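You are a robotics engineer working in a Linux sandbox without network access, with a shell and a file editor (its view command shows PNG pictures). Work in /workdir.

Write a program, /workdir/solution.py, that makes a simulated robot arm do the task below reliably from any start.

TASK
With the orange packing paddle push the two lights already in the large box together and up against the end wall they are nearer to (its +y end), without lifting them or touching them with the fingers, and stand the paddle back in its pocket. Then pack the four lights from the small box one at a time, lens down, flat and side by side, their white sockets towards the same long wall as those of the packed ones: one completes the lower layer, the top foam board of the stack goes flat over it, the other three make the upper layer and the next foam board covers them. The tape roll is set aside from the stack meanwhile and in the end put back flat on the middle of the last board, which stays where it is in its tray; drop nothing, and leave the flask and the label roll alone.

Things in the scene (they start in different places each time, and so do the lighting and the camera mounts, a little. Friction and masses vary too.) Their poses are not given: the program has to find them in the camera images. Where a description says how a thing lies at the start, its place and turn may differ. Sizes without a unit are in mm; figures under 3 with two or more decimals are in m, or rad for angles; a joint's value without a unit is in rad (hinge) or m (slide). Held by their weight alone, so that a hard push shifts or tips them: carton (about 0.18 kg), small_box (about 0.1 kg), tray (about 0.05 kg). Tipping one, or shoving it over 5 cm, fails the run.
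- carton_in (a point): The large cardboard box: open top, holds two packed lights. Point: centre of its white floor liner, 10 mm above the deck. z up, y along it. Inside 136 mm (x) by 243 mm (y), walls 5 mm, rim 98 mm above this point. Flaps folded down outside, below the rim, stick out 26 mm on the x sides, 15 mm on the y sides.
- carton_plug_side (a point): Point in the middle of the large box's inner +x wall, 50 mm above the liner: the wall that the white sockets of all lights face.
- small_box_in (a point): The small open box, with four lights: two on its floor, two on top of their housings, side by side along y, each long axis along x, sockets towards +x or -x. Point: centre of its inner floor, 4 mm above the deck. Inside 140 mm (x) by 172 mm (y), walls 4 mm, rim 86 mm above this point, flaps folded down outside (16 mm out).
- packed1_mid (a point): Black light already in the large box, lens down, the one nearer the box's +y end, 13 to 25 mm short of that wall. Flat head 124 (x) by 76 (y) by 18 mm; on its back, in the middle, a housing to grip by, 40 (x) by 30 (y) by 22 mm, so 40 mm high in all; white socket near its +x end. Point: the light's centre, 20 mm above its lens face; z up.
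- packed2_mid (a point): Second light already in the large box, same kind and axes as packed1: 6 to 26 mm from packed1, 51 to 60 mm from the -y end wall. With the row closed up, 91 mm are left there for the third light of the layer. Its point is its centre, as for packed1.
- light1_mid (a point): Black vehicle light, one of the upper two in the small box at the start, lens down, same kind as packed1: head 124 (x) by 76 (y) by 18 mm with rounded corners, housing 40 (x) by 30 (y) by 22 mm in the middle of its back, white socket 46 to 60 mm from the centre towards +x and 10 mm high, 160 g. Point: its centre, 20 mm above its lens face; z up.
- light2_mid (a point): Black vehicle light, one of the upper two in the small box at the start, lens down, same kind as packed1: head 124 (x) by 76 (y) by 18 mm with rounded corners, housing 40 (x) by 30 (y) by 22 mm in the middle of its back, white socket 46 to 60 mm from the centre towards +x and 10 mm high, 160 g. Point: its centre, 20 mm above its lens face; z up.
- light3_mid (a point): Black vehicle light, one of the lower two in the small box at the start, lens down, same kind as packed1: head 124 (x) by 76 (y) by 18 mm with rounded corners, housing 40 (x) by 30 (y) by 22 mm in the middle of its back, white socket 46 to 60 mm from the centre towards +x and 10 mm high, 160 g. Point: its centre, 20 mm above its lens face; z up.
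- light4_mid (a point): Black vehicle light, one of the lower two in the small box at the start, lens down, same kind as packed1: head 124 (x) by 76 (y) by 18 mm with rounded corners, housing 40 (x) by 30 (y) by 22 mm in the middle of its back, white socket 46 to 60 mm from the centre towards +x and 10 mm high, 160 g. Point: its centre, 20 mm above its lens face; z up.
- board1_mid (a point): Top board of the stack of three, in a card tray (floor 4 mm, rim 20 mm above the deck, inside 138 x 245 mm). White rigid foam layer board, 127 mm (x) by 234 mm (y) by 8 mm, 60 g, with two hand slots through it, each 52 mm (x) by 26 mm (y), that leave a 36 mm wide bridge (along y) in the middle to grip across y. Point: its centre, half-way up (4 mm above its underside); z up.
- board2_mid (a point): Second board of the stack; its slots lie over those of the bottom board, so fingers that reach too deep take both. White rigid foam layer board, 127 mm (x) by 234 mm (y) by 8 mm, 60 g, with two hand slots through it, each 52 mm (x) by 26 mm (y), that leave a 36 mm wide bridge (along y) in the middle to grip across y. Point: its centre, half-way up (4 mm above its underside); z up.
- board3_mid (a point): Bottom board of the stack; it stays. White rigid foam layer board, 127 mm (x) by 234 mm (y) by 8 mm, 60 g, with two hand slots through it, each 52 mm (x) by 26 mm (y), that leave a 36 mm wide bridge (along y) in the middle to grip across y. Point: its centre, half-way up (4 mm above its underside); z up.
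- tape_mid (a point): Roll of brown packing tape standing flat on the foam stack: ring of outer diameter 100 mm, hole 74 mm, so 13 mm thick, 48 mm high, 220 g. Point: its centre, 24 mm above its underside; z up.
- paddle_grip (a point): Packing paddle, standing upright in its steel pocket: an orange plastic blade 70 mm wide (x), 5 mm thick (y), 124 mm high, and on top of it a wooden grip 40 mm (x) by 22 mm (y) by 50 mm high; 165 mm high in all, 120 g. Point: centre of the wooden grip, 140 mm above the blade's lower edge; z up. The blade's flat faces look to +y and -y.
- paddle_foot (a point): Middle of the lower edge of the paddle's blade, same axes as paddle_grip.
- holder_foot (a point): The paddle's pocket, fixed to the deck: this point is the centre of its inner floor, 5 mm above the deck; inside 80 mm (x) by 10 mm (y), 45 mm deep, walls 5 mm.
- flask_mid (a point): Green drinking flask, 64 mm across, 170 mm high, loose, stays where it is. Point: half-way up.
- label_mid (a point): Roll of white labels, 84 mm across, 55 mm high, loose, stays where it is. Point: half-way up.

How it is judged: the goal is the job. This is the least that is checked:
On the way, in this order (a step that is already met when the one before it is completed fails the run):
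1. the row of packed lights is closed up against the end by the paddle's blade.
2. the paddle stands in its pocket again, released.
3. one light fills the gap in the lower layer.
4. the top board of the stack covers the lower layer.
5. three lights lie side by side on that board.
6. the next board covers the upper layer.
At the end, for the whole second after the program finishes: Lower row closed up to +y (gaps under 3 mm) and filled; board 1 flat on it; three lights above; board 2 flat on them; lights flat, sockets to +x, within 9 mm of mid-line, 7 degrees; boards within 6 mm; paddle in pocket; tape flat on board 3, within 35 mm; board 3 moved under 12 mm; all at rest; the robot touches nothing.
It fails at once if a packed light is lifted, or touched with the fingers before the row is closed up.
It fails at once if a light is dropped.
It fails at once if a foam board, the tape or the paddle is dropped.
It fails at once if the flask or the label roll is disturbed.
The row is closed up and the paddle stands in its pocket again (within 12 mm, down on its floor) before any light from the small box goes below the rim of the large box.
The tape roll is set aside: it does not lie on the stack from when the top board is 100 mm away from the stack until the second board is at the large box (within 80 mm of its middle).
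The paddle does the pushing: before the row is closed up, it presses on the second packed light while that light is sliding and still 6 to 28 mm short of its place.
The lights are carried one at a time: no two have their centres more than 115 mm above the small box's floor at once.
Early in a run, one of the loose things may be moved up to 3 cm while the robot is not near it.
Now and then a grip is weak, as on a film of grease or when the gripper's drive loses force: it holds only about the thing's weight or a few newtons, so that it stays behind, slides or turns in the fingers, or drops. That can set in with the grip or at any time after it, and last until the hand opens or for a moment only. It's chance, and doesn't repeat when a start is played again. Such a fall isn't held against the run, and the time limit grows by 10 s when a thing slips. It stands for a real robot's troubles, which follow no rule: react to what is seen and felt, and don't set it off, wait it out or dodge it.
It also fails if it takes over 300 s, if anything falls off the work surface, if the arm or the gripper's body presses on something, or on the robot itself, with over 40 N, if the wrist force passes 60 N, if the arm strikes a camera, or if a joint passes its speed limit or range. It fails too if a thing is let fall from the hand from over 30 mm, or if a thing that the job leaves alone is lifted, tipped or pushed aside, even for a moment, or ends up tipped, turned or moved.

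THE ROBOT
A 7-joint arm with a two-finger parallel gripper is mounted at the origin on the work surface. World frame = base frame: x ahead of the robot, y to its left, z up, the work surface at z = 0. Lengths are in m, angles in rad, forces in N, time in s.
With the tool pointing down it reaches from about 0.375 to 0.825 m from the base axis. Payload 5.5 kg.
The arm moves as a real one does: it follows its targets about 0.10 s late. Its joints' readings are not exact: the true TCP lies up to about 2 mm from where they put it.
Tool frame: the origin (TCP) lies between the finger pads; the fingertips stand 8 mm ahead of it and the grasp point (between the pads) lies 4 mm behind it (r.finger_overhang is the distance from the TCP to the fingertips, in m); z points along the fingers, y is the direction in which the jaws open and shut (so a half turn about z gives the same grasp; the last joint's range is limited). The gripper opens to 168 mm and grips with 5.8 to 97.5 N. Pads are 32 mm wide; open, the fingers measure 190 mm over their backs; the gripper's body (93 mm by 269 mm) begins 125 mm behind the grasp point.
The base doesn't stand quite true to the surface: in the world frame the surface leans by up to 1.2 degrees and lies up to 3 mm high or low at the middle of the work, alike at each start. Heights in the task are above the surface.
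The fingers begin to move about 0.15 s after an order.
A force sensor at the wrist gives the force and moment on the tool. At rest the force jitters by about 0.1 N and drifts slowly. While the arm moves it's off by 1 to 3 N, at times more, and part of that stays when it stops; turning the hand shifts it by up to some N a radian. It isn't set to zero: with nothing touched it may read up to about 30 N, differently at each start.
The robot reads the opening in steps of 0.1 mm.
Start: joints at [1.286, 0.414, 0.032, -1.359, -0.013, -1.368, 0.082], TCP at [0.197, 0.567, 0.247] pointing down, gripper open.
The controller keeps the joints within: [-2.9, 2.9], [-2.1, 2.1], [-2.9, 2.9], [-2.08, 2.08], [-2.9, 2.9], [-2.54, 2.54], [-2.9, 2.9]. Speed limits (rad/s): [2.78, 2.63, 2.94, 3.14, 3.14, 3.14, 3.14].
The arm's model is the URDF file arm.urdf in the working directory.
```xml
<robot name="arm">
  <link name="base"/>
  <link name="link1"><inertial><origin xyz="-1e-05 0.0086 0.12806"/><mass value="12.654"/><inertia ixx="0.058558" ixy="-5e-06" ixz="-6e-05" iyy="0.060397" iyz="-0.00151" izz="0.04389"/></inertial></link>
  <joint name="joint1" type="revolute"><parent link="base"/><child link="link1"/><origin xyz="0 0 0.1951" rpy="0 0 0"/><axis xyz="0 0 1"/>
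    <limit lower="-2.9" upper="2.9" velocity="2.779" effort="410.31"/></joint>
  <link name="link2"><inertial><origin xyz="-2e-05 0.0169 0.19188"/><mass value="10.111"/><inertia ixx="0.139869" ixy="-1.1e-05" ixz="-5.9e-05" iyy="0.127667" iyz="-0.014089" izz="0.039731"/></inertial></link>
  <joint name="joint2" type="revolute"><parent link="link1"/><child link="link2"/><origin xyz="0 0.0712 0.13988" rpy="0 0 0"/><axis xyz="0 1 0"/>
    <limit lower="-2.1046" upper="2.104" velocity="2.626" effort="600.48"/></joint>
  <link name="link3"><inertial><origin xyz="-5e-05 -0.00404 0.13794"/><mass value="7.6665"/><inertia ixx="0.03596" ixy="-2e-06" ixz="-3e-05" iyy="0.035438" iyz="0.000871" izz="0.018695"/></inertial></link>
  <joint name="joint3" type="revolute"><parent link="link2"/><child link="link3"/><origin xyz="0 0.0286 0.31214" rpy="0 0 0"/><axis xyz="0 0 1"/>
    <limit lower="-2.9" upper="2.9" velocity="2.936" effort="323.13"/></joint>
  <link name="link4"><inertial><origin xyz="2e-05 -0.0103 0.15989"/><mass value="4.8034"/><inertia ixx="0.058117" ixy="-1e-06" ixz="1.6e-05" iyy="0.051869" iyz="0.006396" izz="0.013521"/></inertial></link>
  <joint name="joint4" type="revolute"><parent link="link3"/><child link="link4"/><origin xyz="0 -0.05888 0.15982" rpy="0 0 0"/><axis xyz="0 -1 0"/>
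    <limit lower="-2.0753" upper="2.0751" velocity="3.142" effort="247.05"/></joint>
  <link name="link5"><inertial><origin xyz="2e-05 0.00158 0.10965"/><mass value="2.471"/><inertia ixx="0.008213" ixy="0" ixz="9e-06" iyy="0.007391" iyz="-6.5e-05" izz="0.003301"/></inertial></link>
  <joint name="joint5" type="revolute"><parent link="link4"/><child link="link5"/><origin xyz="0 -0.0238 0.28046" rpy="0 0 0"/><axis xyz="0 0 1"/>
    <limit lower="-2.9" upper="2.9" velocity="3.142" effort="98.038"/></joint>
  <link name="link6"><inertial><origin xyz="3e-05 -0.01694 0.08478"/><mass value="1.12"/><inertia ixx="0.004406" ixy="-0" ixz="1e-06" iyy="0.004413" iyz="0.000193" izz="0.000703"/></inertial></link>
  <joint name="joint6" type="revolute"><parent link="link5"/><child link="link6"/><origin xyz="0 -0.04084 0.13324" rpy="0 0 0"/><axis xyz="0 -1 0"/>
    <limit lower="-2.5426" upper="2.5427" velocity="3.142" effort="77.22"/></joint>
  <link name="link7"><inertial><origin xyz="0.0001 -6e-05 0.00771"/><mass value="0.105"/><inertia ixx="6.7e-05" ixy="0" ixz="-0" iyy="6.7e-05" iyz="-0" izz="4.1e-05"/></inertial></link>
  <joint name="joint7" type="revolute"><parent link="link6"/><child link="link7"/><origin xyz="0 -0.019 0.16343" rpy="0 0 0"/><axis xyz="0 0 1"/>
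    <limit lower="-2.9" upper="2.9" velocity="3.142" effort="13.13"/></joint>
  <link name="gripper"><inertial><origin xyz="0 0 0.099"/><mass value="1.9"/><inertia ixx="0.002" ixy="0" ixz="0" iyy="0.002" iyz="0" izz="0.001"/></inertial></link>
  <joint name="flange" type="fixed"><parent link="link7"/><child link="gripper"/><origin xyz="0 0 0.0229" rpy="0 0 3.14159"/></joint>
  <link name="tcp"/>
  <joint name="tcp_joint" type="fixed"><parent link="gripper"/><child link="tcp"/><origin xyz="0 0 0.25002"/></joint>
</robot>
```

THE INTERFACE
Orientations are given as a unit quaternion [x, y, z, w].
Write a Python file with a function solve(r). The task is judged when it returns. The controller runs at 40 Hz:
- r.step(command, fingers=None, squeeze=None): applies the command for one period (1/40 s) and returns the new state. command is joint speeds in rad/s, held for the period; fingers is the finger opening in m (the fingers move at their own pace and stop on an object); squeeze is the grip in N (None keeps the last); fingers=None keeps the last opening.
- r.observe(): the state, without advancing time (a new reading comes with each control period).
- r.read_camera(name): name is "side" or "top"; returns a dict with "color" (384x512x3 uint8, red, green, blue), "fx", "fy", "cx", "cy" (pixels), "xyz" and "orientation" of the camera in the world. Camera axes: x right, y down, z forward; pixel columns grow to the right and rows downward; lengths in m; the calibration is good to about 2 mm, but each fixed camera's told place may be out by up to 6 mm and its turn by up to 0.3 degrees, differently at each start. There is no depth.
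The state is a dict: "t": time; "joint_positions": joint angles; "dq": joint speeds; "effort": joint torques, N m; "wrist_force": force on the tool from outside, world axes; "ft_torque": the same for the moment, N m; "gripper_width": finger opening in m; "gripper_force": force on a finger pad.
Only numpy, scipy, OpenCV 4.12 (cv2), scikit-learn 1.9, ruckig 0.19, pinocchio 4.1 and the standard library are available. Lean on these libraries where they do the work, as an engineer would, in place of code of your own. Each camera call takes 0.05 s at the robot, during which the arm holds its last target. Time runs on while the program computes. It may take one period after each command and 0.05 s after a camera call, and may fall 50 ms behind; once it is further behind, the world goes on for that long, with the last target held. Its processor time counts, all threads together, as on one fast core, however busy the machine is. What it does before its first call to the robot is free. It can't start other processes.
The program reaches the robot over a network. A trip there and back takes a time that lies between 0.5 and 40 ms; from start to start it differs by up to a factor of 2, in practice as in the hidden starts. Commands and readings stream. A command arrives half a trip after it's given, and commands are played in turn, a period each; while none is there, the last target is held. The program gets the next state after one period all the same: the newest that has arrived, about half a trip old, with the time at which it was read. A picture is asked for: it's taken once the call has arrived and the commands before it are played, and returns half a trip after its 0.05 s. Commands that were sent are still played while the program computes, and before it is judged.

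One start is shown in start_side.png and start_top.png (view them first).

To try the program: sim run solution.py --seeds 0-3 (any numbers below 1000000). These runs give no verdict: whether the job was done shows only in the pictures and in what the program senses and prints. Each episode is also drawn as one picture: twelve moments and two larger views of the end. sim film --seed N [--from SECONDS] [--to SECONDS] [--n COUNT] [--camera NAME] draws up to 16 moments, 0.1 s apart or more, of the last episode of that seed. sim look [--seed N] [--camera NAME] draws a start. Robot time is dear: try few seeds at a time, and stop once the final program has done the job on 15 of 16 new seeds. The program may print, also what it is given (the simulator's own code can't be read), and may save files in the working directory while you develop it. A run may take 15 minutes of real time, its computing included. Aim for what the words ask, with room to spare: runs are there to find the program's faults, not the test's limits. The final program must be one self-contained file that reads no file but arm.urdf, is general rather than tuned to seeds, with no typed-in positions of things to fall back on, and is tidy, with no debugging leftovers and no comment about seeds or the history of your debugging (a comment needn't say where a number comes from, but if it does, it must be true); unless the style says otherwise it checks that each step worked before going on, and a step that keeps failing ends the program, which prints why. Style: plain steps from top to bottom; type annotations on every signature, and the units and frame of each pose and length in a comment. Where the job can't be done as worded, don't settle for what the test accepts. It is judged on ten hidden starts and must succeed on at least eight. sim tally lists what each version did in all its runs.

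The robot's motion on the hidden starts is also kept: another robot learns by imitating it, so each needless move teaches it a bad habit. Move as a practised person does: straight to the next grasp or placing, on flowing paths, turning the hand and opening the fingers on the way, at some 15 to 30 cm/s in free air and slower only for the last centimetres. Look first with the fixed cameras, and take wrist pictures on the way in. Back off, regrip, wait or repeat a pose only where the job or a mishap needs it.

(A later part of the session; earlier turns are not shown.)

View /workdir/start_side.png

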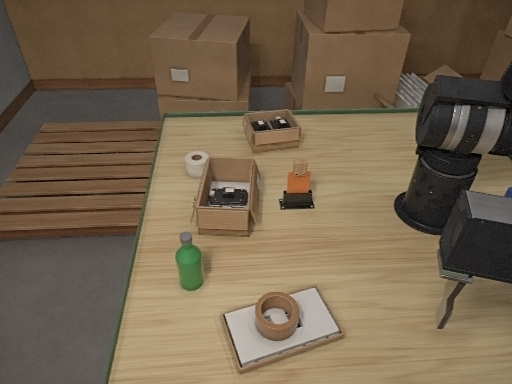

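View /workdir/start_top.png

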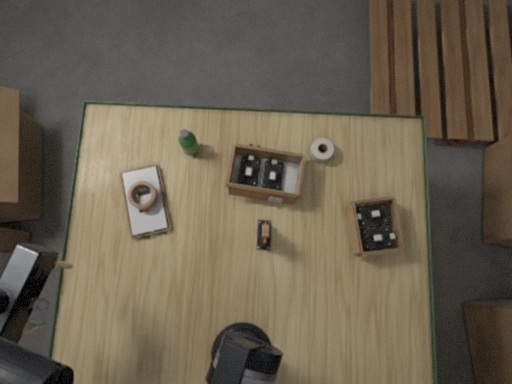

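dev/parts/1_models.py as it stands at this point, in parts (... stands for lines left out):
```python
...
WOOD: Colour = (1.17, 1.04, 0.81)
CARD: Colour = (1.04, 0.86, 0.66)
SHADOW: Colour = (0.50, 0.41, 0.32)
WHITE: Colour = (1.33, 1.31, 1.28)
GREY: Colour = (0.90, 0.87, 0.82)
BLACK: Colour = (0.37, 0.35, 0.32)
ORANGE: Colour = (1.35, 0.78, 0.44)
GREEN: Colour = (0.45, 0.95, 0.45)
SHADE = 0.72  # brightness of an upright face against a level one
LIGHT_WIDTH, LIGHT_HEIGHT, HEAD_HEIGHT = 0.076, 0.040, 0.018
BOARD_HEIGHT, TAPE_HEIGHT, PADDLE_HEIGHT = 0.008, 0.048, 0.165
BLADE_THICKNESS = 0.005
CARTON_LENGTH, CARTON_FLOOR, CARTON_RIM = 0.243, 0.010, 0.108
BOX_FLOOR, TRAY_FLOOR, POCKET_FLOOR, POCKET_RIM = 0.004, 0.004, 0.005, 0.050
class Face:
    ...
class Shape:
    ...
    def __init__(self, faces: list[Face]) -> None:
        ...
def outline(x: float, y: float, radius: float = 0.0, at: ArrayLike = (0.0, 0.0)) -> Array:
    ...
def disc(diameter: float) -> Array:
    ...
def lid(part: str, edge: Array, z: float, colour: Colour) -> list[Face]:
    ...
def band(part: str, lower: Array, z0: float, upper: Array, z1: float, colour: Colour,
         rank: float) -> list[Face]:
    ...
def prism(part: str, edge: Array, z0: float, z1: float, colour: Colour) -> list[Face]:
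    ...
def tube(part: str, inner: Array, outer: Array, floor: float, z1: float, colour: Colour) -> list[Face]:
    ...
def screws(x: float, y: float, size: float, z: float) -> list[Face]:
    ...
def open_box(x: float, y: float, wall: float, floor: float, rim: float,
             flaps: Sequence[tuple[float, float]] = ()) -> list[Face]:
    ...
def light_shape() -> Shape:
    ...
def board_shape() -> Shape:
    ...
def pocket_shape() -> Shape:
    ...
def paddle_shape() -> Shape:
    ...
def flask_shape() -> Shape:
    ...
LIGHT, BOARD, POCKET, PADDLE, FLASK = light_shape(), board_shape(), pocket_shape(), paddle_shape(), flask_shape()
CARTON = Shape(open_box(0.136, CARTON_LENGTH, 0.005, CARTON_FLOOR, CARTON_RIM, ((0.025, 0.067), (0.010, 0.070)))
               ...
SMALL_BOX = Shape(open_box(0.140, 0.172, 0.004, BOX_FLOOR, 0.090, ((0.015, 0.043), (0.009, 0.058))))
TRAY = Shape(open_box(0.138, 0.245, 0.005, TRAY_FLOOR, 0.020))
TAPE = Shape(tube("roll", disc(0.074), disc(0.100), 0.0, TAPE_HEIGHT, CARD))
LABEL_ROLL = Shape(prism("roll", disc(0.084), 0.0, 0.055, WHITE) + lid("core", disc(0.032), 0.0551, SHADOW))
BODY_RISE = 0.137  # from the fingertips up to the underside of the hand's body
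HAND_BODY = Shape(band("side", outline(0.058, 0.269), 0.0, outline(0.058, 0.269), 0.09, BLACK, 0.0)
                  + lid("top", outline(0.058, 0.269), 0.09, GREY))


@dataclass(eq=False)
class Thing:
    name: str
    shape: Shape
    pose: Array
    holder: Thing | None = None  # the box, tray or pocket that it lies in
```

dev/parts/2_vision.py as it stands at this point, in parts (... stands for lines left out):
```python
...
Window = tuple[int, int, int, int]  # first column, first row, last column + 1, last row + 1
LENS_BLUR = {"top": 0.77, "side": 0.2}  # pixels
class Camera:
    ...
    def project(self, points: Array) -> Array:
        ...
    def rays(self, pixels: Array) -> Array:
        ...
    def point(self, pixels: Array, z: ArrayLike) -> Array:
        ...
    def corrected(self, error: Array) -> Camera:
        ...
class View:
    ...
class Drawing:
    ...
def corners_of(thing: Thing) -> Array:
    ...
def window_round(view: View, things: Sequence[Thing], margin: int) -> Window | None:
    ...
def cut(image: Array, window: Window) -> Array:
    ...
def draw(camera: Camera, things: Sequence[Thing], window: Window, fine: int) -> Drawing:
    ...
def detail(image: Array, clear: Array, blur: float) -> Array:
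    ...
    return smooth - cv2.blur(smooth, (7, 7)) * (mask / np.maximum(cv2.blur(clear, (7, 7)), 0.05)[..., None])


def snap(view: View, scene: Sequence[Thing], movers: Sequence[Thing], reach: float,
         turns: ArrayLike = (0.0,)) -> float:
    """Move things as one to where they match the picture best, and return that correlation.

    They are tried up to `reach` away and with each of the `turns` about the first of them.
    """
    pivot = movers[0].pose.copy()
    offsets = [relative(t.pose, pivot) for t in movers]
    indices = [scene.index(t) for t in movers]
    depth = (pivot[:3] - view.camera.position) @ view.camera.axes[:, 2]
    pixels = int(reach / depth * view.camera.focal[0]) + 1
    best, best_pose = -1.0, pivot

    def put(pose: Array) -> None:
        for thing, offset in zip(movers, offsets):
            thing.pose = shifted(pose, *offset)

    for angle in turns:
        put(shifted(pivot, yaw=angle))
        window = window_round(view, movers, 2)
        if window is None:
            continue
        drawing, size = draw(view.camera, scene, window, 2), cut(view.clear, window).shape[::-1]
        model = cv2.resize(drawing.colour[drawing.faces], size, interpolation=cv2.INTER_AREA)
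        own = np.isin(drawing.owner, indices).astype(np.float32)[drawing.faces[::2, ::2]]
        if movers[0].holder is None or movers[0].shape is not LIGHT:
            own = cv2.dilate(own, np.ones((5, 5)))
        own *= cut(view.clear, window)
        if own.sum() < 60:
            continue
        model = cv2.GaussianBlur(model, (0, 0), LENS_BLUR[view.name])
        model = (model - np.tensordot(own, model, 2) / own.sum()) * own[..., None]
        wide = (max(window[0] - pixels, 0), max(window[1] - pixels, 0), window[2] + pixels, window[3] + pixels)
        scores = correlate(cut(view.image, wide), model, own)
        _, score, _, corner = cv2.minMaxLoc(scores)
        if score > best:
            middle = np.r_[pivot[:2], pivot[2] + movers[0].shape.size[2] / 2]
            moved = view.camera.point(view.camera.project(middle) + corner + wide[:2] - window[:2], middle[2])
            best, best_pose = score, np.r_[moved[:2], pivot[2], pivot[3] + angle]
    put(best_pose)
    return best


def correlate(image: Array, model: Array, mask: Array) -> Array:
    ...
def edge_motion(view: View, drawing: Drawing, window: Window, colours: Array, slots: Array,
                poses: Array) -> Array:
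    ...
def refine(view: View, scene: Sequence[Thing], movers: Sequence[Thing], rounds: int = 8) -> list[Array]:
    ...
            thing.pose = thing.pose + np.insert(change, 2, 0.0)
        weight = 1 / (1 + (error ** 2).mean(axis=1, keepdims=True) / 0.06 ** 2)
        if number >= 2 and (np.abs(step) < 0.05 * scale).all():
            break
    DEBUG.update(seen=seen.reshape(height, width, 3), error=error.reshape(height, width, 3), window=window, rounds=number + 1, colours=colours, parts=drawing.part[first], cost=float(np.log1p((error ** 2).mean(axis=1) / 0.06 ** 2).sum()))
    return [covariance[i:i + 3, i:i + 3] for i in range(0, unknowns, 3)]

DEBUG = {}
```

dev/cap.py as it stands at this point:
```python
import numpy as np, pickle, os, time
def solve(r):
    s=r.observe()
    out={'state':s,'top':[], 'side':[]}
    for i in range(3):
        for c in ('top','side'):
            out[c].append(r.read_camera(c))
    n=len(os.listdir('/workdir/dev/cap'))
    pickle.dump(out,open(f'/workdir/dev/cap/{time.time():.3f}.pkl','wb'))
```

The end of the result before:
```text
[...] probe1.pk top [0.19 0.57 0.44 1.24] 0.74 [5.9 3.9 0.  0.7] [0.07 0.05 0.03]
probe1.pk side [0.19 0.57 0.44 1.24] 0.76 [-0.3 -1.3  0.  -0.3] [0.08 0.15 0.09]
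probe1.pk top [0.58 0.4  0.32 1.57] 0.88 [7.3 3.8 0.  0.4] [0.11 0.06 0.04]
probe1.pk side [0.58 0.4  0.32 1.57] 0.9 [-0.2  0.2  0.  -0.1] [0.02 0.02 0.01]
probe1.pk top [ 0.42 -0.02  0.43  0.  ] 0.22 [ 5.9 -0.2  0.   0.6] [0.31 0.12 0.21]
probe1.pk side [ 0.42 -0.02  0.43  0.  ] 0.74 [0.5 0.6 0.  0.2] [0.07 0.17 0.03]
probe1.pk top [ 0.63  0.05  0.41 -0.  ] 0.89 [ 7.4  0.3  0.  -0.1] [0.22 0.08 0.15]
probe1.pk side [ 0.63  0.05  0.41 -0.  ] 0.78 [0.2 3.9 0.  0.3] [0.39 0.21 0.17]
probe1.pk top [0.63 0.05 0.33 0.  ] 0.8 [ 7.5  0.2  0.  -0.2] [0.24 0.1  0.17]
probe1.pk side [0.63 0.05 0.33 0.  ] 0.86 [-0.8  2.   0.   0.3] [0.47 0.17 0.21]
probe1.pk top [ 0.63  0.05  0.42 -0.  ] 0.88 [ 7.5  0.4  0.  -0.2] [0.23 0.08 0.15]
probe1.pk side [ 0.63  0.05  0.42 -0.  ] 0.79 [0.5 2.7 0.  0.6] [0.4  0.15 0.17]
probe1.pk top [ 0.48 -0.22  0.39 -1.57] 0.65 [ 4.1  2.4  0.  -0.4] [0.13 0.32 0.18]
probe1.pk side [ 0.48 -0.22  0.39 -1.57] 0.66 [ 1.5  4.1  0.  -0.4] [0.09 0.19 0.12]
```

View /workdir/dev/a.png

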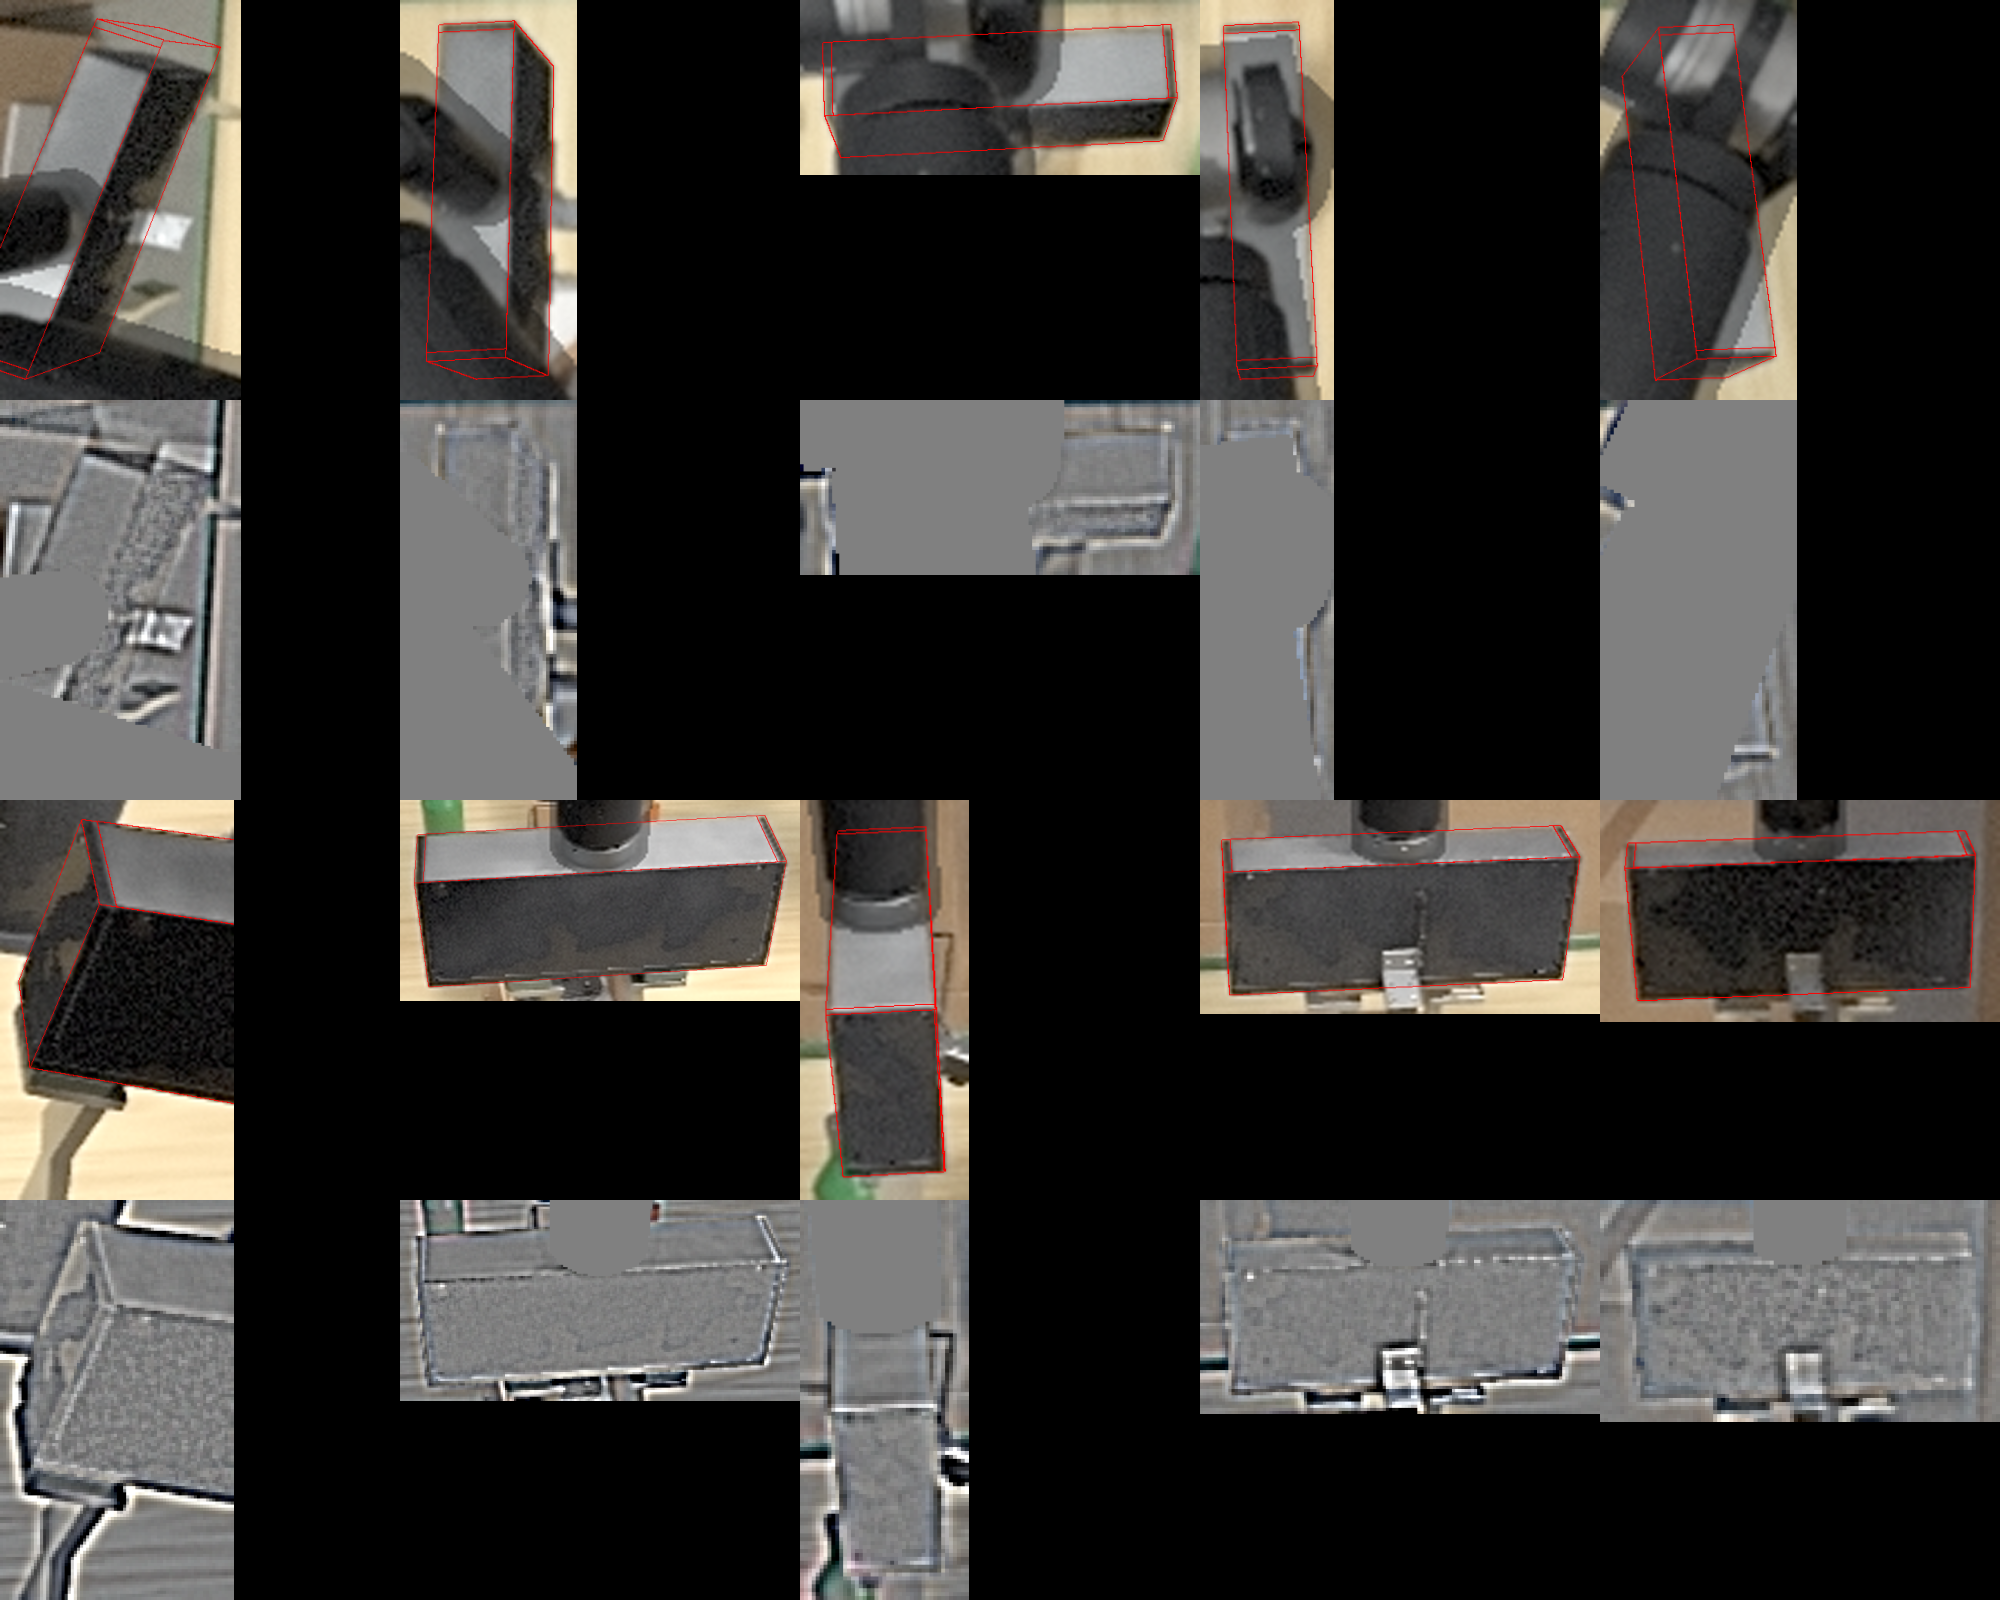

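```bash
cd /workdir/dev; python - <<'E'
s=open('parts/1_models.py').read()
i=s.index('BODY_RISE'); j=s.index('@dataclass(eq=False)')
s=s[:i]+'''HAND_BODY = Shape(prism("body", outline(0.0595, 0.268), -0.052, 0.052, (0.3, 0.3, 0.3))
                  + lid("top", outline(0.0595, 0.255), 0.0521, (0.75, 0.75, 0.75)))  # about its centre
BODY_CENTRE, BODY_UNDERSIDE = 0.204, 0.137  # heights above the fingertips


'''+s[j:]
s+='''    @property
    def top(self) -> float:
        """Height of its top above the deck."""
        return self.pose[2] + self.shape.size[2]

    def distance(self, points: Array) -> Array:
        """Horizontal distance of deck-frame points from the rectangle that encloses it."""
        local = (points[..., :2] - self.pose[:2]) @ turn(self.pose[3])[:2, :2]
        return np.linalg.norm(np.maximum(np.abs(local) - self.shape.size[:2], 0.0), axis=-1)


'''
s=s.replace("lies in\n\n\n    @property","lies in\n\n    @property")
open('parts/1_models.py','w').write(s)
E
cat > parts/3_arm.py <<'E'
# ---------------------------------------------------------------------------------------------
# The arm
# ---------------------------------------------------------------------------------------------

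PERIOD = 1 / 40
TRAVEL_SPEED, LIFT_SPEED, SINK_SPEED, CREEP_SPEED, TOUCH_SPEED = 0.30, 0.20, 0.13, 0.025, 0.006
TURN_SPEED = 1.5  # rad/s
ACCELERATION, JERK = 0.7, 5.0
HEADROOM = 0.015  # kept above everything that is passed over
BUMP_FORCE, TOUCH_FORCE = 9.0, 2.5

# Cylinders that enclose the links: joint, axis, the two ends in that joint's frame, radius.
LINKS = (("joint3", 2, (0, 0, -0.300), (0, 0, 0.100), 0.100),
         ("joint4", 1, (0, -0.045, 0), (0, 0.165, 0), 0.115),
         ("joint4", 2, (0, -0.024, 0), (0, -0.024, 0.200), 0.045),
         ("joint4", 2, (0, -0.024, 0.150), (0, -0.024, 0.330), 0.056),
         ("joint5", 2, (0, 0, 0), (0, 0, 0.130), 0.045),
         ("joint6", 1, (0, -0.030, 0), (0, 0.118, 0), 0.054),
         ("joint6", 2, (0, -0.019, 0), (0, -0.019, 0.186), 0.035))


class Mishap(Exception):
    """Something went wrong that another try may mend."""


class Bump(Mishap):
    """The hand, or what it holds, met something."""


class Slip(Mishap):
    """The fingers do not hold the thing, or no longer do."""


def profile(length: float, speed: float, first: float = 0.0, last: float = 0.0) -> Array:
    """Distance covered after each period of a smooth move with the given first and last speeds."""
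    if length < 1e-6:
        return np.array([length])
    move, trajectory = ruckig.InputParameter(1), ruckig.Trajectory(1)
    move.current_position, move.current_velocity = [0.0], [first]
    move.target_position, move.target_velocity = [length], [last]
    move.max_velocity, move.max_acceleration, move.max_jerk = [speed], [ACCELERATION], [JERK]
    ruckig.Ruckig(1).calculate(move, trajectory)
    times = np.linspace(0.0, trajectory.duration, int(trajectory.duration / PERIOD) + 2)[1:]
    return np.array([trajectory.at_time(t)[0][0] for t in times])


def stroke(change: Array, speed: float) -> Array:
    """Changes of pose, one row per period, that add up to a straight move from rest to rest."""
    length = max(np.linalg.norm(change[:3]), abs(change[3]) * speed / TURN_SPEED, 1e-9)
    return np.outer(profile(length, speed) / length, change)


def vertical(heights: Array) -> Array:
    return np.outer(heights, (0.0, 0.0, 1.0, 0.0))


def overlay(path: Array, changes: Array, start: int) -> Array:
    """A path with a stroke added to it from the given period on."""
    periods = np.arange(max(len(path), start + len(changes)))
    added = changes[np.clip(periods - start, 0, len(changes) - 1)] * (periods >= start)[:, None]
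    return path[np.minimum(periods, len(path) - 1)] + added


def arch(start: Array, goal: Array, floor: Callable[[Array], Array], creep: float, last: float) -> Array:
    """A path up, across and down, the three overlapping as far as the obstacles allow.

    `floor` gives the least height for each of some poses. The path slows down `creep` above the
    goal and arrives at the speed `last`.
    """
    across = stroke((goal - start) * (1, 1, 0, 1), TRAVEL_SPEED)
    least = floor(start + across)
    summit = max(least.max() + 0.02, start[2], goal[2] + creep + 0.01)
    up = start + vertical(profile(summit - start[2], LIFT_SPEED))
    down = profile(summit - goal[2] - creep, SINK_SPEED, last=CREEP_SPEED)
    down = vertical(-np.r_[down, down[-1] + profile(creep, CREEP_SPEED, CREEP_SPEED, last)])

    def clears(path: Array, first: int) -> bool:
        return bool((path[first:first + len(across), 2] >= least).all())

    leave = next(i for i in range(len(up) + 1) if clears(overlay(up, across, i), i))
    path = overlay(up, across, leave)
    sink = next(i for i in range(max(len(up) - 8, 0), len(path) + 1) if clears(overlay(path, down, i), leave))
    return overlay(path, down, sink)


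class Arm:
    """Streams hand poses to the robot and watches the wrist force and the grip."""

    def __init__(self, robot: Any) -> None:
        self.robot = robot
        self.model = pin.buildModelFromUrdf("arm.urdf")
        self.data, self.frame = self.model.createData(), self.model.getFrameId("tcp")
        self.state = robot.observe()
        self.target = np.array(self.state["joint_positions"])  # the joint angles last ordered
        self.pose = self.measured()  # the hand's pose last ordered
        self.lean = pin.log3(self.fingertips(self.target).rotation @ turn(self.pose[3]).T)
        self.forces = [np.array(self.state["wrist_force"])]
        self.opening = self.state["gripper_width"]
        self.squeeze = 15.0
        self.grip_width: float | None = None  # the opening that was felt on what is held

    def fingertips(self, joints: Array) -> pin.SE3:
        """The hand's frame, with z up, in the deck frame."""
        pin.framesForwardKinematics(self.model, self.data, joints)
        tip = pin.SE3(np.diag([1.0, -1.0, -1.0]), np.array([0.0, 0.0, self.robot.finger_overhang]))
        return DECK.actInv(self.data.oMf[self.frame] * tip)

    def measured(self) -> Array:
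        """The hand's pose by the joint readings."""
        joints = np.array(self.state["joint_positions"])
        frame = self.fingertips(joints)
        near = joints[0] - joints[6]
        return np.r_[frame.translation, near + wrap(np.arctan2(*frame.rotation[1::-1, 0]) - near)]

    def links(self) -> Iterator[Array]:
        """For each link, deck-frame points whose hull encloses it."""
        pin.forwardKinematics(self.model, self.data, np.array(self.state["joint_positions"]))
        for joint, axis, one_end, other_end, radius in LINKS:
            frame = DECK.actInv(self.data.oMi[self.model.getJointId(joint)])
            rim = np.insert(disc(2 * radius), axis, 0.0, axis=1)
            yield np.vstack([rim + one_end, rim + other_end]) @ frame.rotation.T + frame.translation

    def step(self, pose: Array) -> None:
        """Order a pose for the next period. Joint 3 is not needed and stays as it is."""
        self.lean = 0.9 * self.lean
        joints, wanted = self.target.copy(), pin.exp3(self.lean) @ turn(pose[3])
        for _ in range(3):
            frame = self.fingertips(joints)
            error = np.r_[DECK.rotation @ (pose[:3] - frame.translation),
                          DECK.rotation @ pin.log3(wanted @ frame.rotation.T)]
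            jacobian = pin.computeFrameJacobian(self.model, self.data, joints, self.frame, pin.LOCAL_WORLD_ALIGNED)
            joints += np.insert(np.linalg.solve(np.delete(jacobian, 2, axis=1), error), 2, 0.0)
        speeds = (joints - self.target) / PERIOD
        if ((np.abs(joints) > self.model.upperPositionLimit - 0.005).any()
                or (np.abs(speeds) > 0.9 * self.model.velocityLimit).any()):
            raise Failure(f"the pose {pose.round(3)} is out of reach")
        self.state = self.robot.step(speeds, fingers=self.opening, squeeze=self.squeeze)
        self.target, self.pose = joints, pose
        self.forces = self.forces[-39:] + [np.array(self.state["wrist_force"])]

    def wait(self, seconds: float) -> None:
        for _ in range(round(seconds / PERIOD)):
            self.step(self.pose)

    def force_change(self, periods: int) -> Array:
        """The wrist force now, less its median over the last periods."""
        return self.forces[-1] - np.median(self.forces[-periods:], axis=0)

    def halt(self) -> None:
        """Stop where the hand is: the order runs ahead of it, so draw the order back."""
        start, here = self.pose, self.measured()
        periods = int(np.linalg.norm(here - start) / 0.012) + 1
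        for share in np.linspace(0.0, 1.0, periods + 1)[1:]:
            self.step(start + share * (here - start))

    def follow(self, path: Array, opening: float | None = None) -> None:
        """Follow a path. The fingers go to `opening` once the hand has left its first place."""
        for pose in path:
            if opening is not None and apart(pose, path[0]) > min(0.002, 0.5 * apart(path[-1], path[0])) - 1e-9:
                self.opening = opening
            self.step(pose)
            if np.linalg.norm(self.force_change(20)) > BUMP_FORCE:
                self.halt()
                raise Bump(f"met something at {self.pose[:3].round(3)}")
            if self.grip_width is not None and self.state["gripper_width"] < self.grip_width - 0.005:
                self.halt()
                raise Slip("it slipped out of the fingers")

    def touch_down(self, depth: float) -> bool:
        """Sink slowly, by `depth` at most, until what is held stands on something."""
        lowest = self.pose[2] - depth
        while self.force_change(12)[2] < TOUCH_FORCE:
            if self.pose[2] < lowest:
                return False
            self.step(shifted(self.pose, z=-TOUCH_SPEED * PERIOD))
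        self.step(np.r_[self.pose[:2], self.measured()[2], self.pose[3]])
        return True

    def settle_fingers(self) -> None:
        """Wait until the fingers have reached their opening or press on something."""
        for _ in range(round(1.5 / PERIOD)):
            before = self.state["gripper_width"]
            self.step(self.pose)
            width = self.state["gripper_width"]
            pressing = self.opening < width and self.state["gripper_force"] > 0.5 * self.squeeze
            if abs(width - self.opening) < 0.001 or (pressing and abs(width - before) < 0.00015):
                return


E
cat > parts/4_scene.py <<'E'
# ---------------------------------------------------------------------------------------------
# The scene: where the things are, and the cameras' calibration
# ---------------------------------------------------------------------------------------------

PLAN_CELL = 0.004
PLAN = np.stack(np.mgrid[0.2:0.9:PLAN_CELL, -0.62:0.62:PLAN_CELL], axis=-1)  # x, y of the deck within reach
MOUNT_DOUBT = np.tile([0.003] * 3 + [np.radians(0.15)] * 3, 2)  # of the cameras' told places and turns
FIT_DOUBT = {"top": 0.15, "side": 0.25}  # pixels, from what the models leave out


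@dataclass
class Sighting:
    """A point seen by both cameras, or a known point seen by one, for the calibration."""
    pixels: dict[str, Array]
    point: Array
    covariance: Array  # of x, y in the deck frame


def plan_of(view: View, z: float) -> Array:
    """The picture as it would look from straight above, for things at height z."""
    pixels = view.camera.project(np.dstack([PLAN, np.full(PLAN.shape[:2], z)]))
    return cv2.remap(view.image * view.clear[..., None], pixels.astype(np.float32), None, cv2.INTER_LINEAR)


def peaks(score: Array, count: int = 1) -> list[Array]:
    """The x, y of the highest separate peaks of a score over the plan."""
    found, score = [], score.astype(np.float32)
    for _ in range(count):
        column, row = cv2.minMaxLoc(score)[3]
        found.append(PLAN[row, column])
        cv2.circle(score, (column, row), 14, -10.0, -1)
    return found


def light_spots(top: View, count: int) -> list[Array]:
    """Pixels where a white label lies in black surroundings, the clearest first."""
    plan, z = plan_of(top, 0.06), 0.06
    ring = (np.abs(np.hypot(*np.mgrid[-7:8, -7:8]) - 6.25) < 0.75).astype(np.uint8)
    score = cv2.blur(plan[..., 2], (3, 3)) - cv2.dilate(cv2.blur(plan[..., 0], (2, 2)), ring)
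    return [top.camera.project(np.r_[xy, z]) for xy in peaks(score, count)]


def turns(period: float, count: int) -> Array:
    return np.arange(count) * period / count


def middle_of(thing: Thing) -> Array:
    """The point at the height of most of a thing's visible edges."""
    return thing.pose[:3] + (0.0, 0.0, 0.0 if thing.shape is HAND_BODY else 0.7 * thing.shape.size[2])


def with_doubt(view: View, thing: Thing, covariance: Array) -> Array:
    """A fit's covariance of x, y and yaw, widened by the errors that more pixels don't average out."""
    middle = middle_of(thing)
    spread = (view.camera.point(view.camera.project(middle) + FIT_DOUBT[view.name] * np.eye(2), middle[2]) - middle)[:, :2]
    total = covariance.copy()
    total[:2, :2] += spread.T @ spread
    total[2, 2] += (spread ** 2).sum() / 2 / thing.shape.size[:2].max() ** 2
    return total


class Scene:
    """The things on the deck, the latest pictures, and what is known of the cameras' errors."""

    def __init__(self, arm: Arm) -> None:
        self.arm = arm
        self.things: list[Thing] = []
        self.held: Thing | None = None
        self.told: dict[str, Camera] = {}
        self.errors = {"top": np.zeros(6), "side": np.zeros(6)}
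        self.sightings: list[Sighting] = []
        self.views: dict[str, View] = {}
        self.clear_of_links: dict[str, Array] = {}
        self.hand = Thing("hand", HAND_BODY, np.zeros(4))

    def add(self, name: str, shape: Shape, pose: ArrayLike, holder: Thing | None = None) -> Thing:
        self.things.append(Thing(name, shape, np.array(pose, float), holder))
        return self.things[-1]

    def standing(self) -> list[Thing]:
        return [t for t in self.things if t is not self.held]

    def contents(self, holder: Thing) -> list[Thing]:
        return [t for t in self.standing() if t.holder is holder]

    def look(self) -> None:
        """Take both pictures, with the arm at rest, and mask the robot out of them."""
        arm = self.arm
        pictures = {name: arm.robot.read_camera(name) for name in self.errors}
        tips, frame = arm.measured(), arm.fingertips(np.array(arm.state["joint_positions"]))
        self.hand.pose = np.r_[frame.act(np.array([0.0, 0.0, BODY_CENTRE])), tips[3]]
        span = max(arm.state["gripper_width"], arm.opening) + 0.045
        blocks = [np.vstack([np.c_[outline(x, y), np.full(4, z)] for z in heights]) @ turn(tips[3]).T + tips[:3]
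                  for x, y, heights in ((0.07, 0.275, (BODY_UNDERSIDE, 0.26)), (0.04, span, (0.0, 0.15)),
                                        (0.13, 0.03, (0.14, 0.19)))]
        blocks += [corners_of(self.held)] if self.held else []
        for name, picture in pictures.items():
            self.told[name] = Camera(
                np.array([picture["fx"], picture["fy"]]), np.array([picture["cx"], picture["cy"]]),
                DECK.rotation.T @ Rotation.from_quat(picture["orientation"]).as_matrix(),
                DECK.actInv(np.array(picture["xyz"], float)))
            camera = self.told[name].corrected(self.errors[name])
            image = picture["color"].astype(np.float32)
            self.clear_of_links[name] = blank_out(np.ones(image.shape[:2], np.float32), camera, arm.links())
            clear = cv2.erode(blank_out(self.clear_of_links[name].copy(), camera, blocks), np.ones((3, 3)))
            column, row = camera.project(np.insert(PLAN[35:150:6, 30:-30:8].reshape(-1, 2), 2, 0.0, axis=1)).T
            deck = np.clip(row, 0, clear.shape[0] - 1).astype(int), np.clip(column, 0, clear.shape[1] - 1).astype(int)
            brightness = np.median(image[deck][clear[deck] > 0].mean(axis=1))
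            self.views[name] = View(name, camera, image / np.float32(brightness), clear)

    def calibrate(self) -> None:
        """Sight the hand in the latest pictures, and solve for the camera errors from all sightings."""
        known = self.hand.pose.copy()
        for name, view in self.views.items():
            view = View(name, view.camera, view.image, self.clear_of_links[name])
            hand = Thing("hand", HAND_BODY, known.copy())
            if self.share_seen(view, hand) < 0.2:
                continue
            if len(self.sightings) < 16:
                snap(view, [hand], [hand], 0.014)
            covariance = with_doubt(view, hand, refine(view, [hand], [hand], 6)[0])
            LOG("hand", name, ((hand.pose - known) * (1e3, 1e3, 0, 57.3)).round(1), (np.sqrt(np.diag(covariance)) * (1e3, 1e3, 57.3)).round(1))
            if abs(hand.pose[3] - known[3]) < 0.04:
                self.sightings.append(Sighting({name: view.camera.project(hand.pose[:3])}, known[:3], covariance[:2, :2]))
        points = np.array([s.point for s in self.sightings])
        weights = np.linalg.inv(np.linalg.cholesky([s.covariance for s in self.sightings]))
        pixels = {n: np.array([s.pixels.get(n, c.centre) for s in self.sightings]) for n, c in self.told.items()}
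        signs = {n: np.array([[(n in s.pixels) * sign] for s in self.sightings]) for n, sign in (("top", 1), ("side", -1))}

        def misfit(scaled: Array) -> Array:
            errors = dict(zip(self.errors, (scaled * MOUNT_DOUBT).reshape(2, 6)))
            gaps = sum(signs[n] * (c.corrected(errors[n]).point(pixels[n], points[:, 2]) - points)
                       for n, c in self.told.items())
            return np.r_[np.einsum("nij,nj->ni", weights, gaps[:, :2]).ravel(), scaled]

        first = least_squares(misfit, np.concatenate(list(self.errors.values())) / MOUNT_DOUBT,
                              loss="soft_l1", f_scale=1.5, max_nfev=10, ftol=1e-3)
        best = least_squares(misfit, first.x, loss="cauchy", f_scale=2.5, max_nfev=10, ftol=1e-3)
        self.errors = dict(zip(self.errors, (best.x * MOUNT_DOUBT).reshape(2, 6)))
        for name, view in self.views.items():
            view.camera = self.told[name].corrected(self.errors[name])

    @staticmethod
    def share_seen(view: View, thing: Thing) -> float:
        """The share of a thing's top that is in the picture and not behind the robot."""
        size = thing.shape.size
        grid = np.mgrid[-1:1:7j, -1:1:7j, 1:2].reshape(3, -1).T * size
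        column, row = view.camera.project(grid @ turn(thing.pose[3]).T + thing.pose[:3]).round().astype(int).T
        inside = (row >= 0) & (row < view.clear.shape[0]) & (column >= 0) & (column < view.clear.shape[1])
        return float(view.clear[row[inside], column[inside]].sum() / len(grid))

    def locate(self, base: Thing, loose: Sequence[Thing] = (), reach: float = 0.04, pair: bool = False) -> float:
        """Find a thing again in the latest pictures, with its contents, of which some may lie anew.

        With `pair`, the cameras may disagree; what each of them saw is kept for the calibration.
        Returns the match in the clearer picture, or nan if the robot hides the thing in both.
        """
        scene, group, movers = self.standing(), [base] + self.contents(base), [base, *loose]
        riders = {t: relative(t.pose, base.pose) for t in group if t not in movers}
        shares = {n: self.share_seen(v, base) for n, v in self.views.items()}
        names = sorted((n for n in shares if shares[n] > 0.35), key=lambda n: -shares[n] - 0.3 * (n == "top"))
        match, fits = np.nan, []
        for name in names:
            view = self.views[name]
            if not fits:
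                match = snap(view, scene, group, reach)
            elif pair:
                snap(view, scene, group, 0.02)
            covariances = refine(view, scene, movers)
            fits.append([(t.pose[[0, 1, 3]], with_doubt(view, t, c), view.camera.project(middle_of(t)))
                         for t, c in zip(movers, covariances)])
        for thing, seen in zip(movers, zip(*fits)):
            values, covariance = seen[0][:2]
            if len(seen) == 2:
                gap, total = seen[1][0] - values, covariance + seen[1][1]
                LOG("  pair", thing.name, names, (gap * (1e3, 1e3, 57.3)).round(1), (np.sqrt(np.diag(covariance)) * (1e3, 1e3, 57.3)).round(1), (np.sqrt(np.diag(seen[1][1])) * (1e3, 1e3, 57.3)).round(1))
                if pair:
                    self.sightings.append(Sighting({n: s[2] for n, s in zip(names, seen)}, middle_of(thing), total[:2, :2]))
                elif gap[:2] @ np.linalg.solve(total[:2, :2], gap[:2]) < 5.0 ** 2:
                    values = values + covariance @ np.linalg.solve(total, gap)
            thing.pose = np.insert(values, 2, thing.pose[2])
        for thing, offset in riders.items():
            thing.pose = shifted(base.pose, *offset)
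        LOG("locate", base.name, {n: round(s, 2) for n, s in shares.items()}, round(match, 2), (base.pose * (1e3, 1e3, 1e3, 57.3)).round(1), [(t.name, (relative(t.pose, base.pose) * (1e3, 1e3, 1e3, 57.3)).round(1).tolist()) for t in loose])
        return match


def blank_out(mask: Array, camera: Camera, solids: Iterator[Array] | Sequence[Array]) -> Array:
    """Zero a mask behind convex solids, each given by deck-frame points."""
    for points in solids:
        cv2.fillConvexPoly(mask, cv2.convexHull(camera.project(points).round().astype(np.int32)), 0.0)
    return mask


E
cat > parts/5_task.py <<'E'
# ---------------------------------------------------------------------------------------------
# Finding everything at the start
# ---------------------------------------------------------------------------------------------

@dataclass
class Kit:
    carton: Thing
    packed: list[Thing]  # the one nearer the carton's +y end first
    small_box: Thing
    tray: Thing
    boards: list[Thing]  # from the top down
    tape: Thing
    pocket: Thing
    paddle: Thing
    flask: Thing
    label_roll: Thing


def expect(match: float, least: float, name: str) -> None:
    LOG("expect", name, round(match, 2))
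    if not match >= least:
        raise Failure(f"cannot find the {name} in the pictures")


def find_boxes(scene: Scene) -> tuple[Thing, Thing]:
    """Find the two pairs of lights that show, and the box round each pair."""
    top = scene.views["top"]

    def under(spot: Array, z: float, yaw: float) -> Array:
        return np.r_[top.camera.point(spot, z + LIGHT_HEIGHT)[:2], z, yaw]

    def lights_at(pair: Sequence[Array], z: float) -> list[Thing]:
        """Two lights side by side, each with its socket at the end that matches better."""
        along = under(pair[0], z, 0.0) - under(pair[1], z, 0.0)
        lights = [Thing("light", LIGHT, under(s, z, np.arctan2(along[1], along[0]) - np.pi / 2)) for s in pair]
        for light in lights:
            expect(snap(top, [light], [light], 0.006, (0.0, np.pi), rim=False), 0.5, "lights")
        return lights

    def carton_round(pair: Sequence[Array]) -> list[Thing]:
        first, second = lights_at(pair, CARTON_FLOOR)
        if relative(second.pose, first.pose)[1] > 0:
            first, second = second, first
        carton = Thing("carton", CARTON, shifted(second.pose, y=0.028, z=-CARTON_FLOOR))
        first.holder = second.holder = carton
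        return [carton, first, second]

    def small_box_round(pair: Sequence[Array]) -> list[Thing]:
        first, second = lights_at(pair, BOX_FLOOR + LIGHT_HEIGHT)
        box = Thing("small box", SMALL_BOX, np.r_[(first.pose + second.pose)[:2] / 2, 0.0, first.pose[3]])
        first.holder = second.holder = box
        return [box, first, second]

    spots = light_spots(top, 7)
    trial = [Thing("light", LIGHT, under(s, 0.025, 0.0)) for s in spots]
    matches = [snap(top, [t], [t], 0.004, turns(2 * np.pi, 12), rim=False) for t in trial]
    LOG("spots", np.round(matches, 2))
    best = [spots[i] for i in np.argsort(matches)[-4:]]
    pairs = sorted(combinations(best, 2), key=lambda pair: apart(*pair))[:2]
    options = [(carton_round(a), small_box_round(b)) for a, b in (pairs, pairs[::-1])]
    matches = [sum(snap(top, group, group, 0.004) for group in option) for option in options]
    LOG("boxes", np.round(matches, 2))
    expect(max(matches) / 2, 0.5, "boxes")
    with_carton, with_box = options[int(np.argmax(matches))]
    scene.things += with_carton + with_box
    return with_carton[0], with_box[0]


def find_stack(scene: Scene) -> tuple[Thing, list[Thing], Thing]:
    """Find the large white patch of the top board, and the tray under it and the tape on it."""
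    top = scene.views["top"]
    plan = plan_of(top, TRAY_FLOOR + 3 * BOARD_HEIGHT)
    white = ((plan[..., 2] > 0.88 * plan[..., 0]) & (plan[..., 2] > 0.7)).astype(np.uint8)
    white[np.min([t.distance(PLAN) for t in scene.things], axis=0) == 0] = 0
    kernels = [cv2.fillConvexPoly(np.zeros((71, 71), np.float32),
                                  (outline(0.127, 0.234) @ turn(yaw)[:2, :2].T / PLAN_CELL + 35).round().astype(np.int32)[:, ::-1].copy(), 1.0)
               for yaw in turns(np.pi, 30)]
    covered = [cv2.filter2D(white, cv2.CV_32F, k / k.sum(), borderType=cv2.BORDER_CONSTANT) for k in kernels]
    best = int(np.argmax([c.max() for c in covered]))
    tray = scene.add("tray", TRAY, np.r_[peaks(covered[best])[0], 0.0, turns(np.pi, 30)[best]])
    boards = [scene.add("board", BOARD, shifted(tray.pose, z=TRAY_FLOOR + level * BOARD_HEIGHT), tray) for level in (2, 1, 0)]
    tape = scene.add("tape", TAPE, shifted(boards[0].pose, z=BOARD_HEIGHT), tray)
    expect(snap(top, scene.things, [tape], 0.08), 0.4, "tape")
    expect(snap(top, scene.things, [tray] + boards, 0.012, np.linspace(-0.08, 0.08, 5)), 0.4, "stack of boards")
    return tray, boards, tape


def survey(scene: Scene) -> Kit:
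    """Find all things in the first pictures, and calibrate the cameras against each other."""
    scene.look()
    top, side = scene.views["top"], scene.views["side"]
    carton, small_box = find_boxes(scene)
    tray, boards, tape = find_stack(scene)

    plan = plan_of(side, 0.09)
    orange = cv2.blur((plan[..., 0] - plan[..., 1]) / (plan[..., 0] + 0.1), (15, 11))
    pocket = scene.add("pocket", POCKET, np.r_[peaks(orange)[0], 0.0, 0.0])
    paddle = scene.add("paddle", PADDLE, shifted(pocket.pose, z=POCKET_FLOOR), pocket)
    expect(snap(top, scene.things, [pocket, paddle], 0.04, turns(np.pi, 15)), 0.5, "paddle")

    plan = plan_of(top, 0.06)
    flask = scene.add("flask", FLASK, np.r_[peaks(cv2.blur(plan[..., 1] - plan[..., 0], (9, 9)))[0], 0.0, 0.0])
    expect(snap(top, scene.things, [flask], 0.04), 0.4, "flask")
    label_roll = Thing("label roll", LABEL_ROLL, carton.pose.copy())
    expect(snap(top, [label_roll], [label_roll], 0.6), 0.6, "label roll")
    scene.things.append(label_roll)

    scene.locate(carton, scene.contents(carton), 0.004, pair=True)
    scene.locate(small_box, scene.contents(small_box), 0.004, pair=True)
    scene.locate(tray, [boards[0], tape], 0.004, pair=True)
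    scene.locate(pocket, [paddle], 0.004, pair=True)
    scene.calibrate()
    scene.locate(pocket, [paddle], 0.015)
    return Kit(carton, scene.contents(carton), small_box, tray, boards, tape, pocket, paddle, flask, label_roll)


E
python - <<'E'
s=open('parts/2_vision.py').read()
s=s.replace("turns: ArrayLike = (0.0,)) -> float:","turns: ArrayLike = (0.0,), rim: bool = True) -> float:")
s=s.replace("if movers[0].holder is None or movers[0].shape is not LIGHT:","if rim:")
s=s.replace("of the `turns` about the first of them.\n","of the `turns` about the first of them.\n    With `rim`, a strip of their surroundings is matched too.\n")
s=s.replace("DEBUG = {}\n","DEBUG = {}\nLOG = lambda *a: None\n\n")
open('parts/2_vision.py','w').write(s)
E
cat > build.sh <<'E'
cd /workdir/dev; cat parts/[0-9]*.py > sol_dev.py
E
cat > t7.py <<'E'
import os,pickle,time,sys; os.chdir('/workdir'); sys.path.insert(0,'/workdir/dev')
import sol_dev as S, numpy as np, cv2
cv2.setNumThreads(1)
class Fake:
    finger_overhang=.008
    def __init__(s,d): s.d=d
    def observe(s): return s.d['state']
    def read_camera(s,n): return s.d[n][0]
def overlay(sc,name,k=3):
    v=sc.views[name]; dr=S.draw(v.camera,sc.standing(),(0,0,512,384),k); im=cv2.resize((np.clip(v.image*(.6+.4*v.clear[...,None])/1.6,0,1)**.8*255).astype('u1')[...,::-1],None,fx=k,fy=k,interpolation=cv2.INTER_CUBIC)
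    p=dr.part[dr.faces]; e=np.zeros(p.shape,bool); e[:-1]|=p[:-1]!=p[1:]; e[:,:-1]|=p[:,:-1]!=p[:,1:]; im[e]=im[e]//2+np.array((0,0,127),'u1'); return im
if __name__=='__main__':
  import glob; ims=[]
  for f in (sys.argv[1:] or sorted(glob.glob('dev/cap/*.pk'))):
    L=[]; S.LOG=lambda *a:L.append(a)
    sc=S.Scene(S.Arm(Fake(pickle.load(open(f,'rb'))))); t=time.process_time()
    try: k=S.survey(sc)
    except S.Failure as e: print('FAIL',e); k=None
    print(f[8:],round(time.process_time()-t,2),*[a[1] for a in L if a[0] in('spots','boxes')],[float(a[2]) for a in L if a[0]=='expect'][8:],[a[2].tolist() for a in L if a[0]=='hand'])
    if len(sys.argv)>1:
        for a in L: print(*a)
    if k:
        L.clear(); sc.locate(k.carton,k.packed,.015); sc.locate(k.small_box,sc.contents(k.small_box),.015); sc.locate(k.tray,[k.boards[0],k.tape],.015); sc.locate(k.pocket,[k.paddle],.015)
        print('    ',*[a[1][:3]+str(a[3].tolist()).replace(' ','') for a in L if a[0]=='  pair'])
    ims.append(overlay(sc,'top',2)[180:640,140:940])
  if len(ims)>=24: cv2.imwrite('dev/a.png',cv2.resize(np.vstack([np.hstack(ims[i*4:i*4+4]) for i in range(6)]),None,fx=.62,fy=.62,interpolation=cv2.INTER_AREA))
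E
sh build.sh; OMP_NUM_THREADS=1 python t7.py
```

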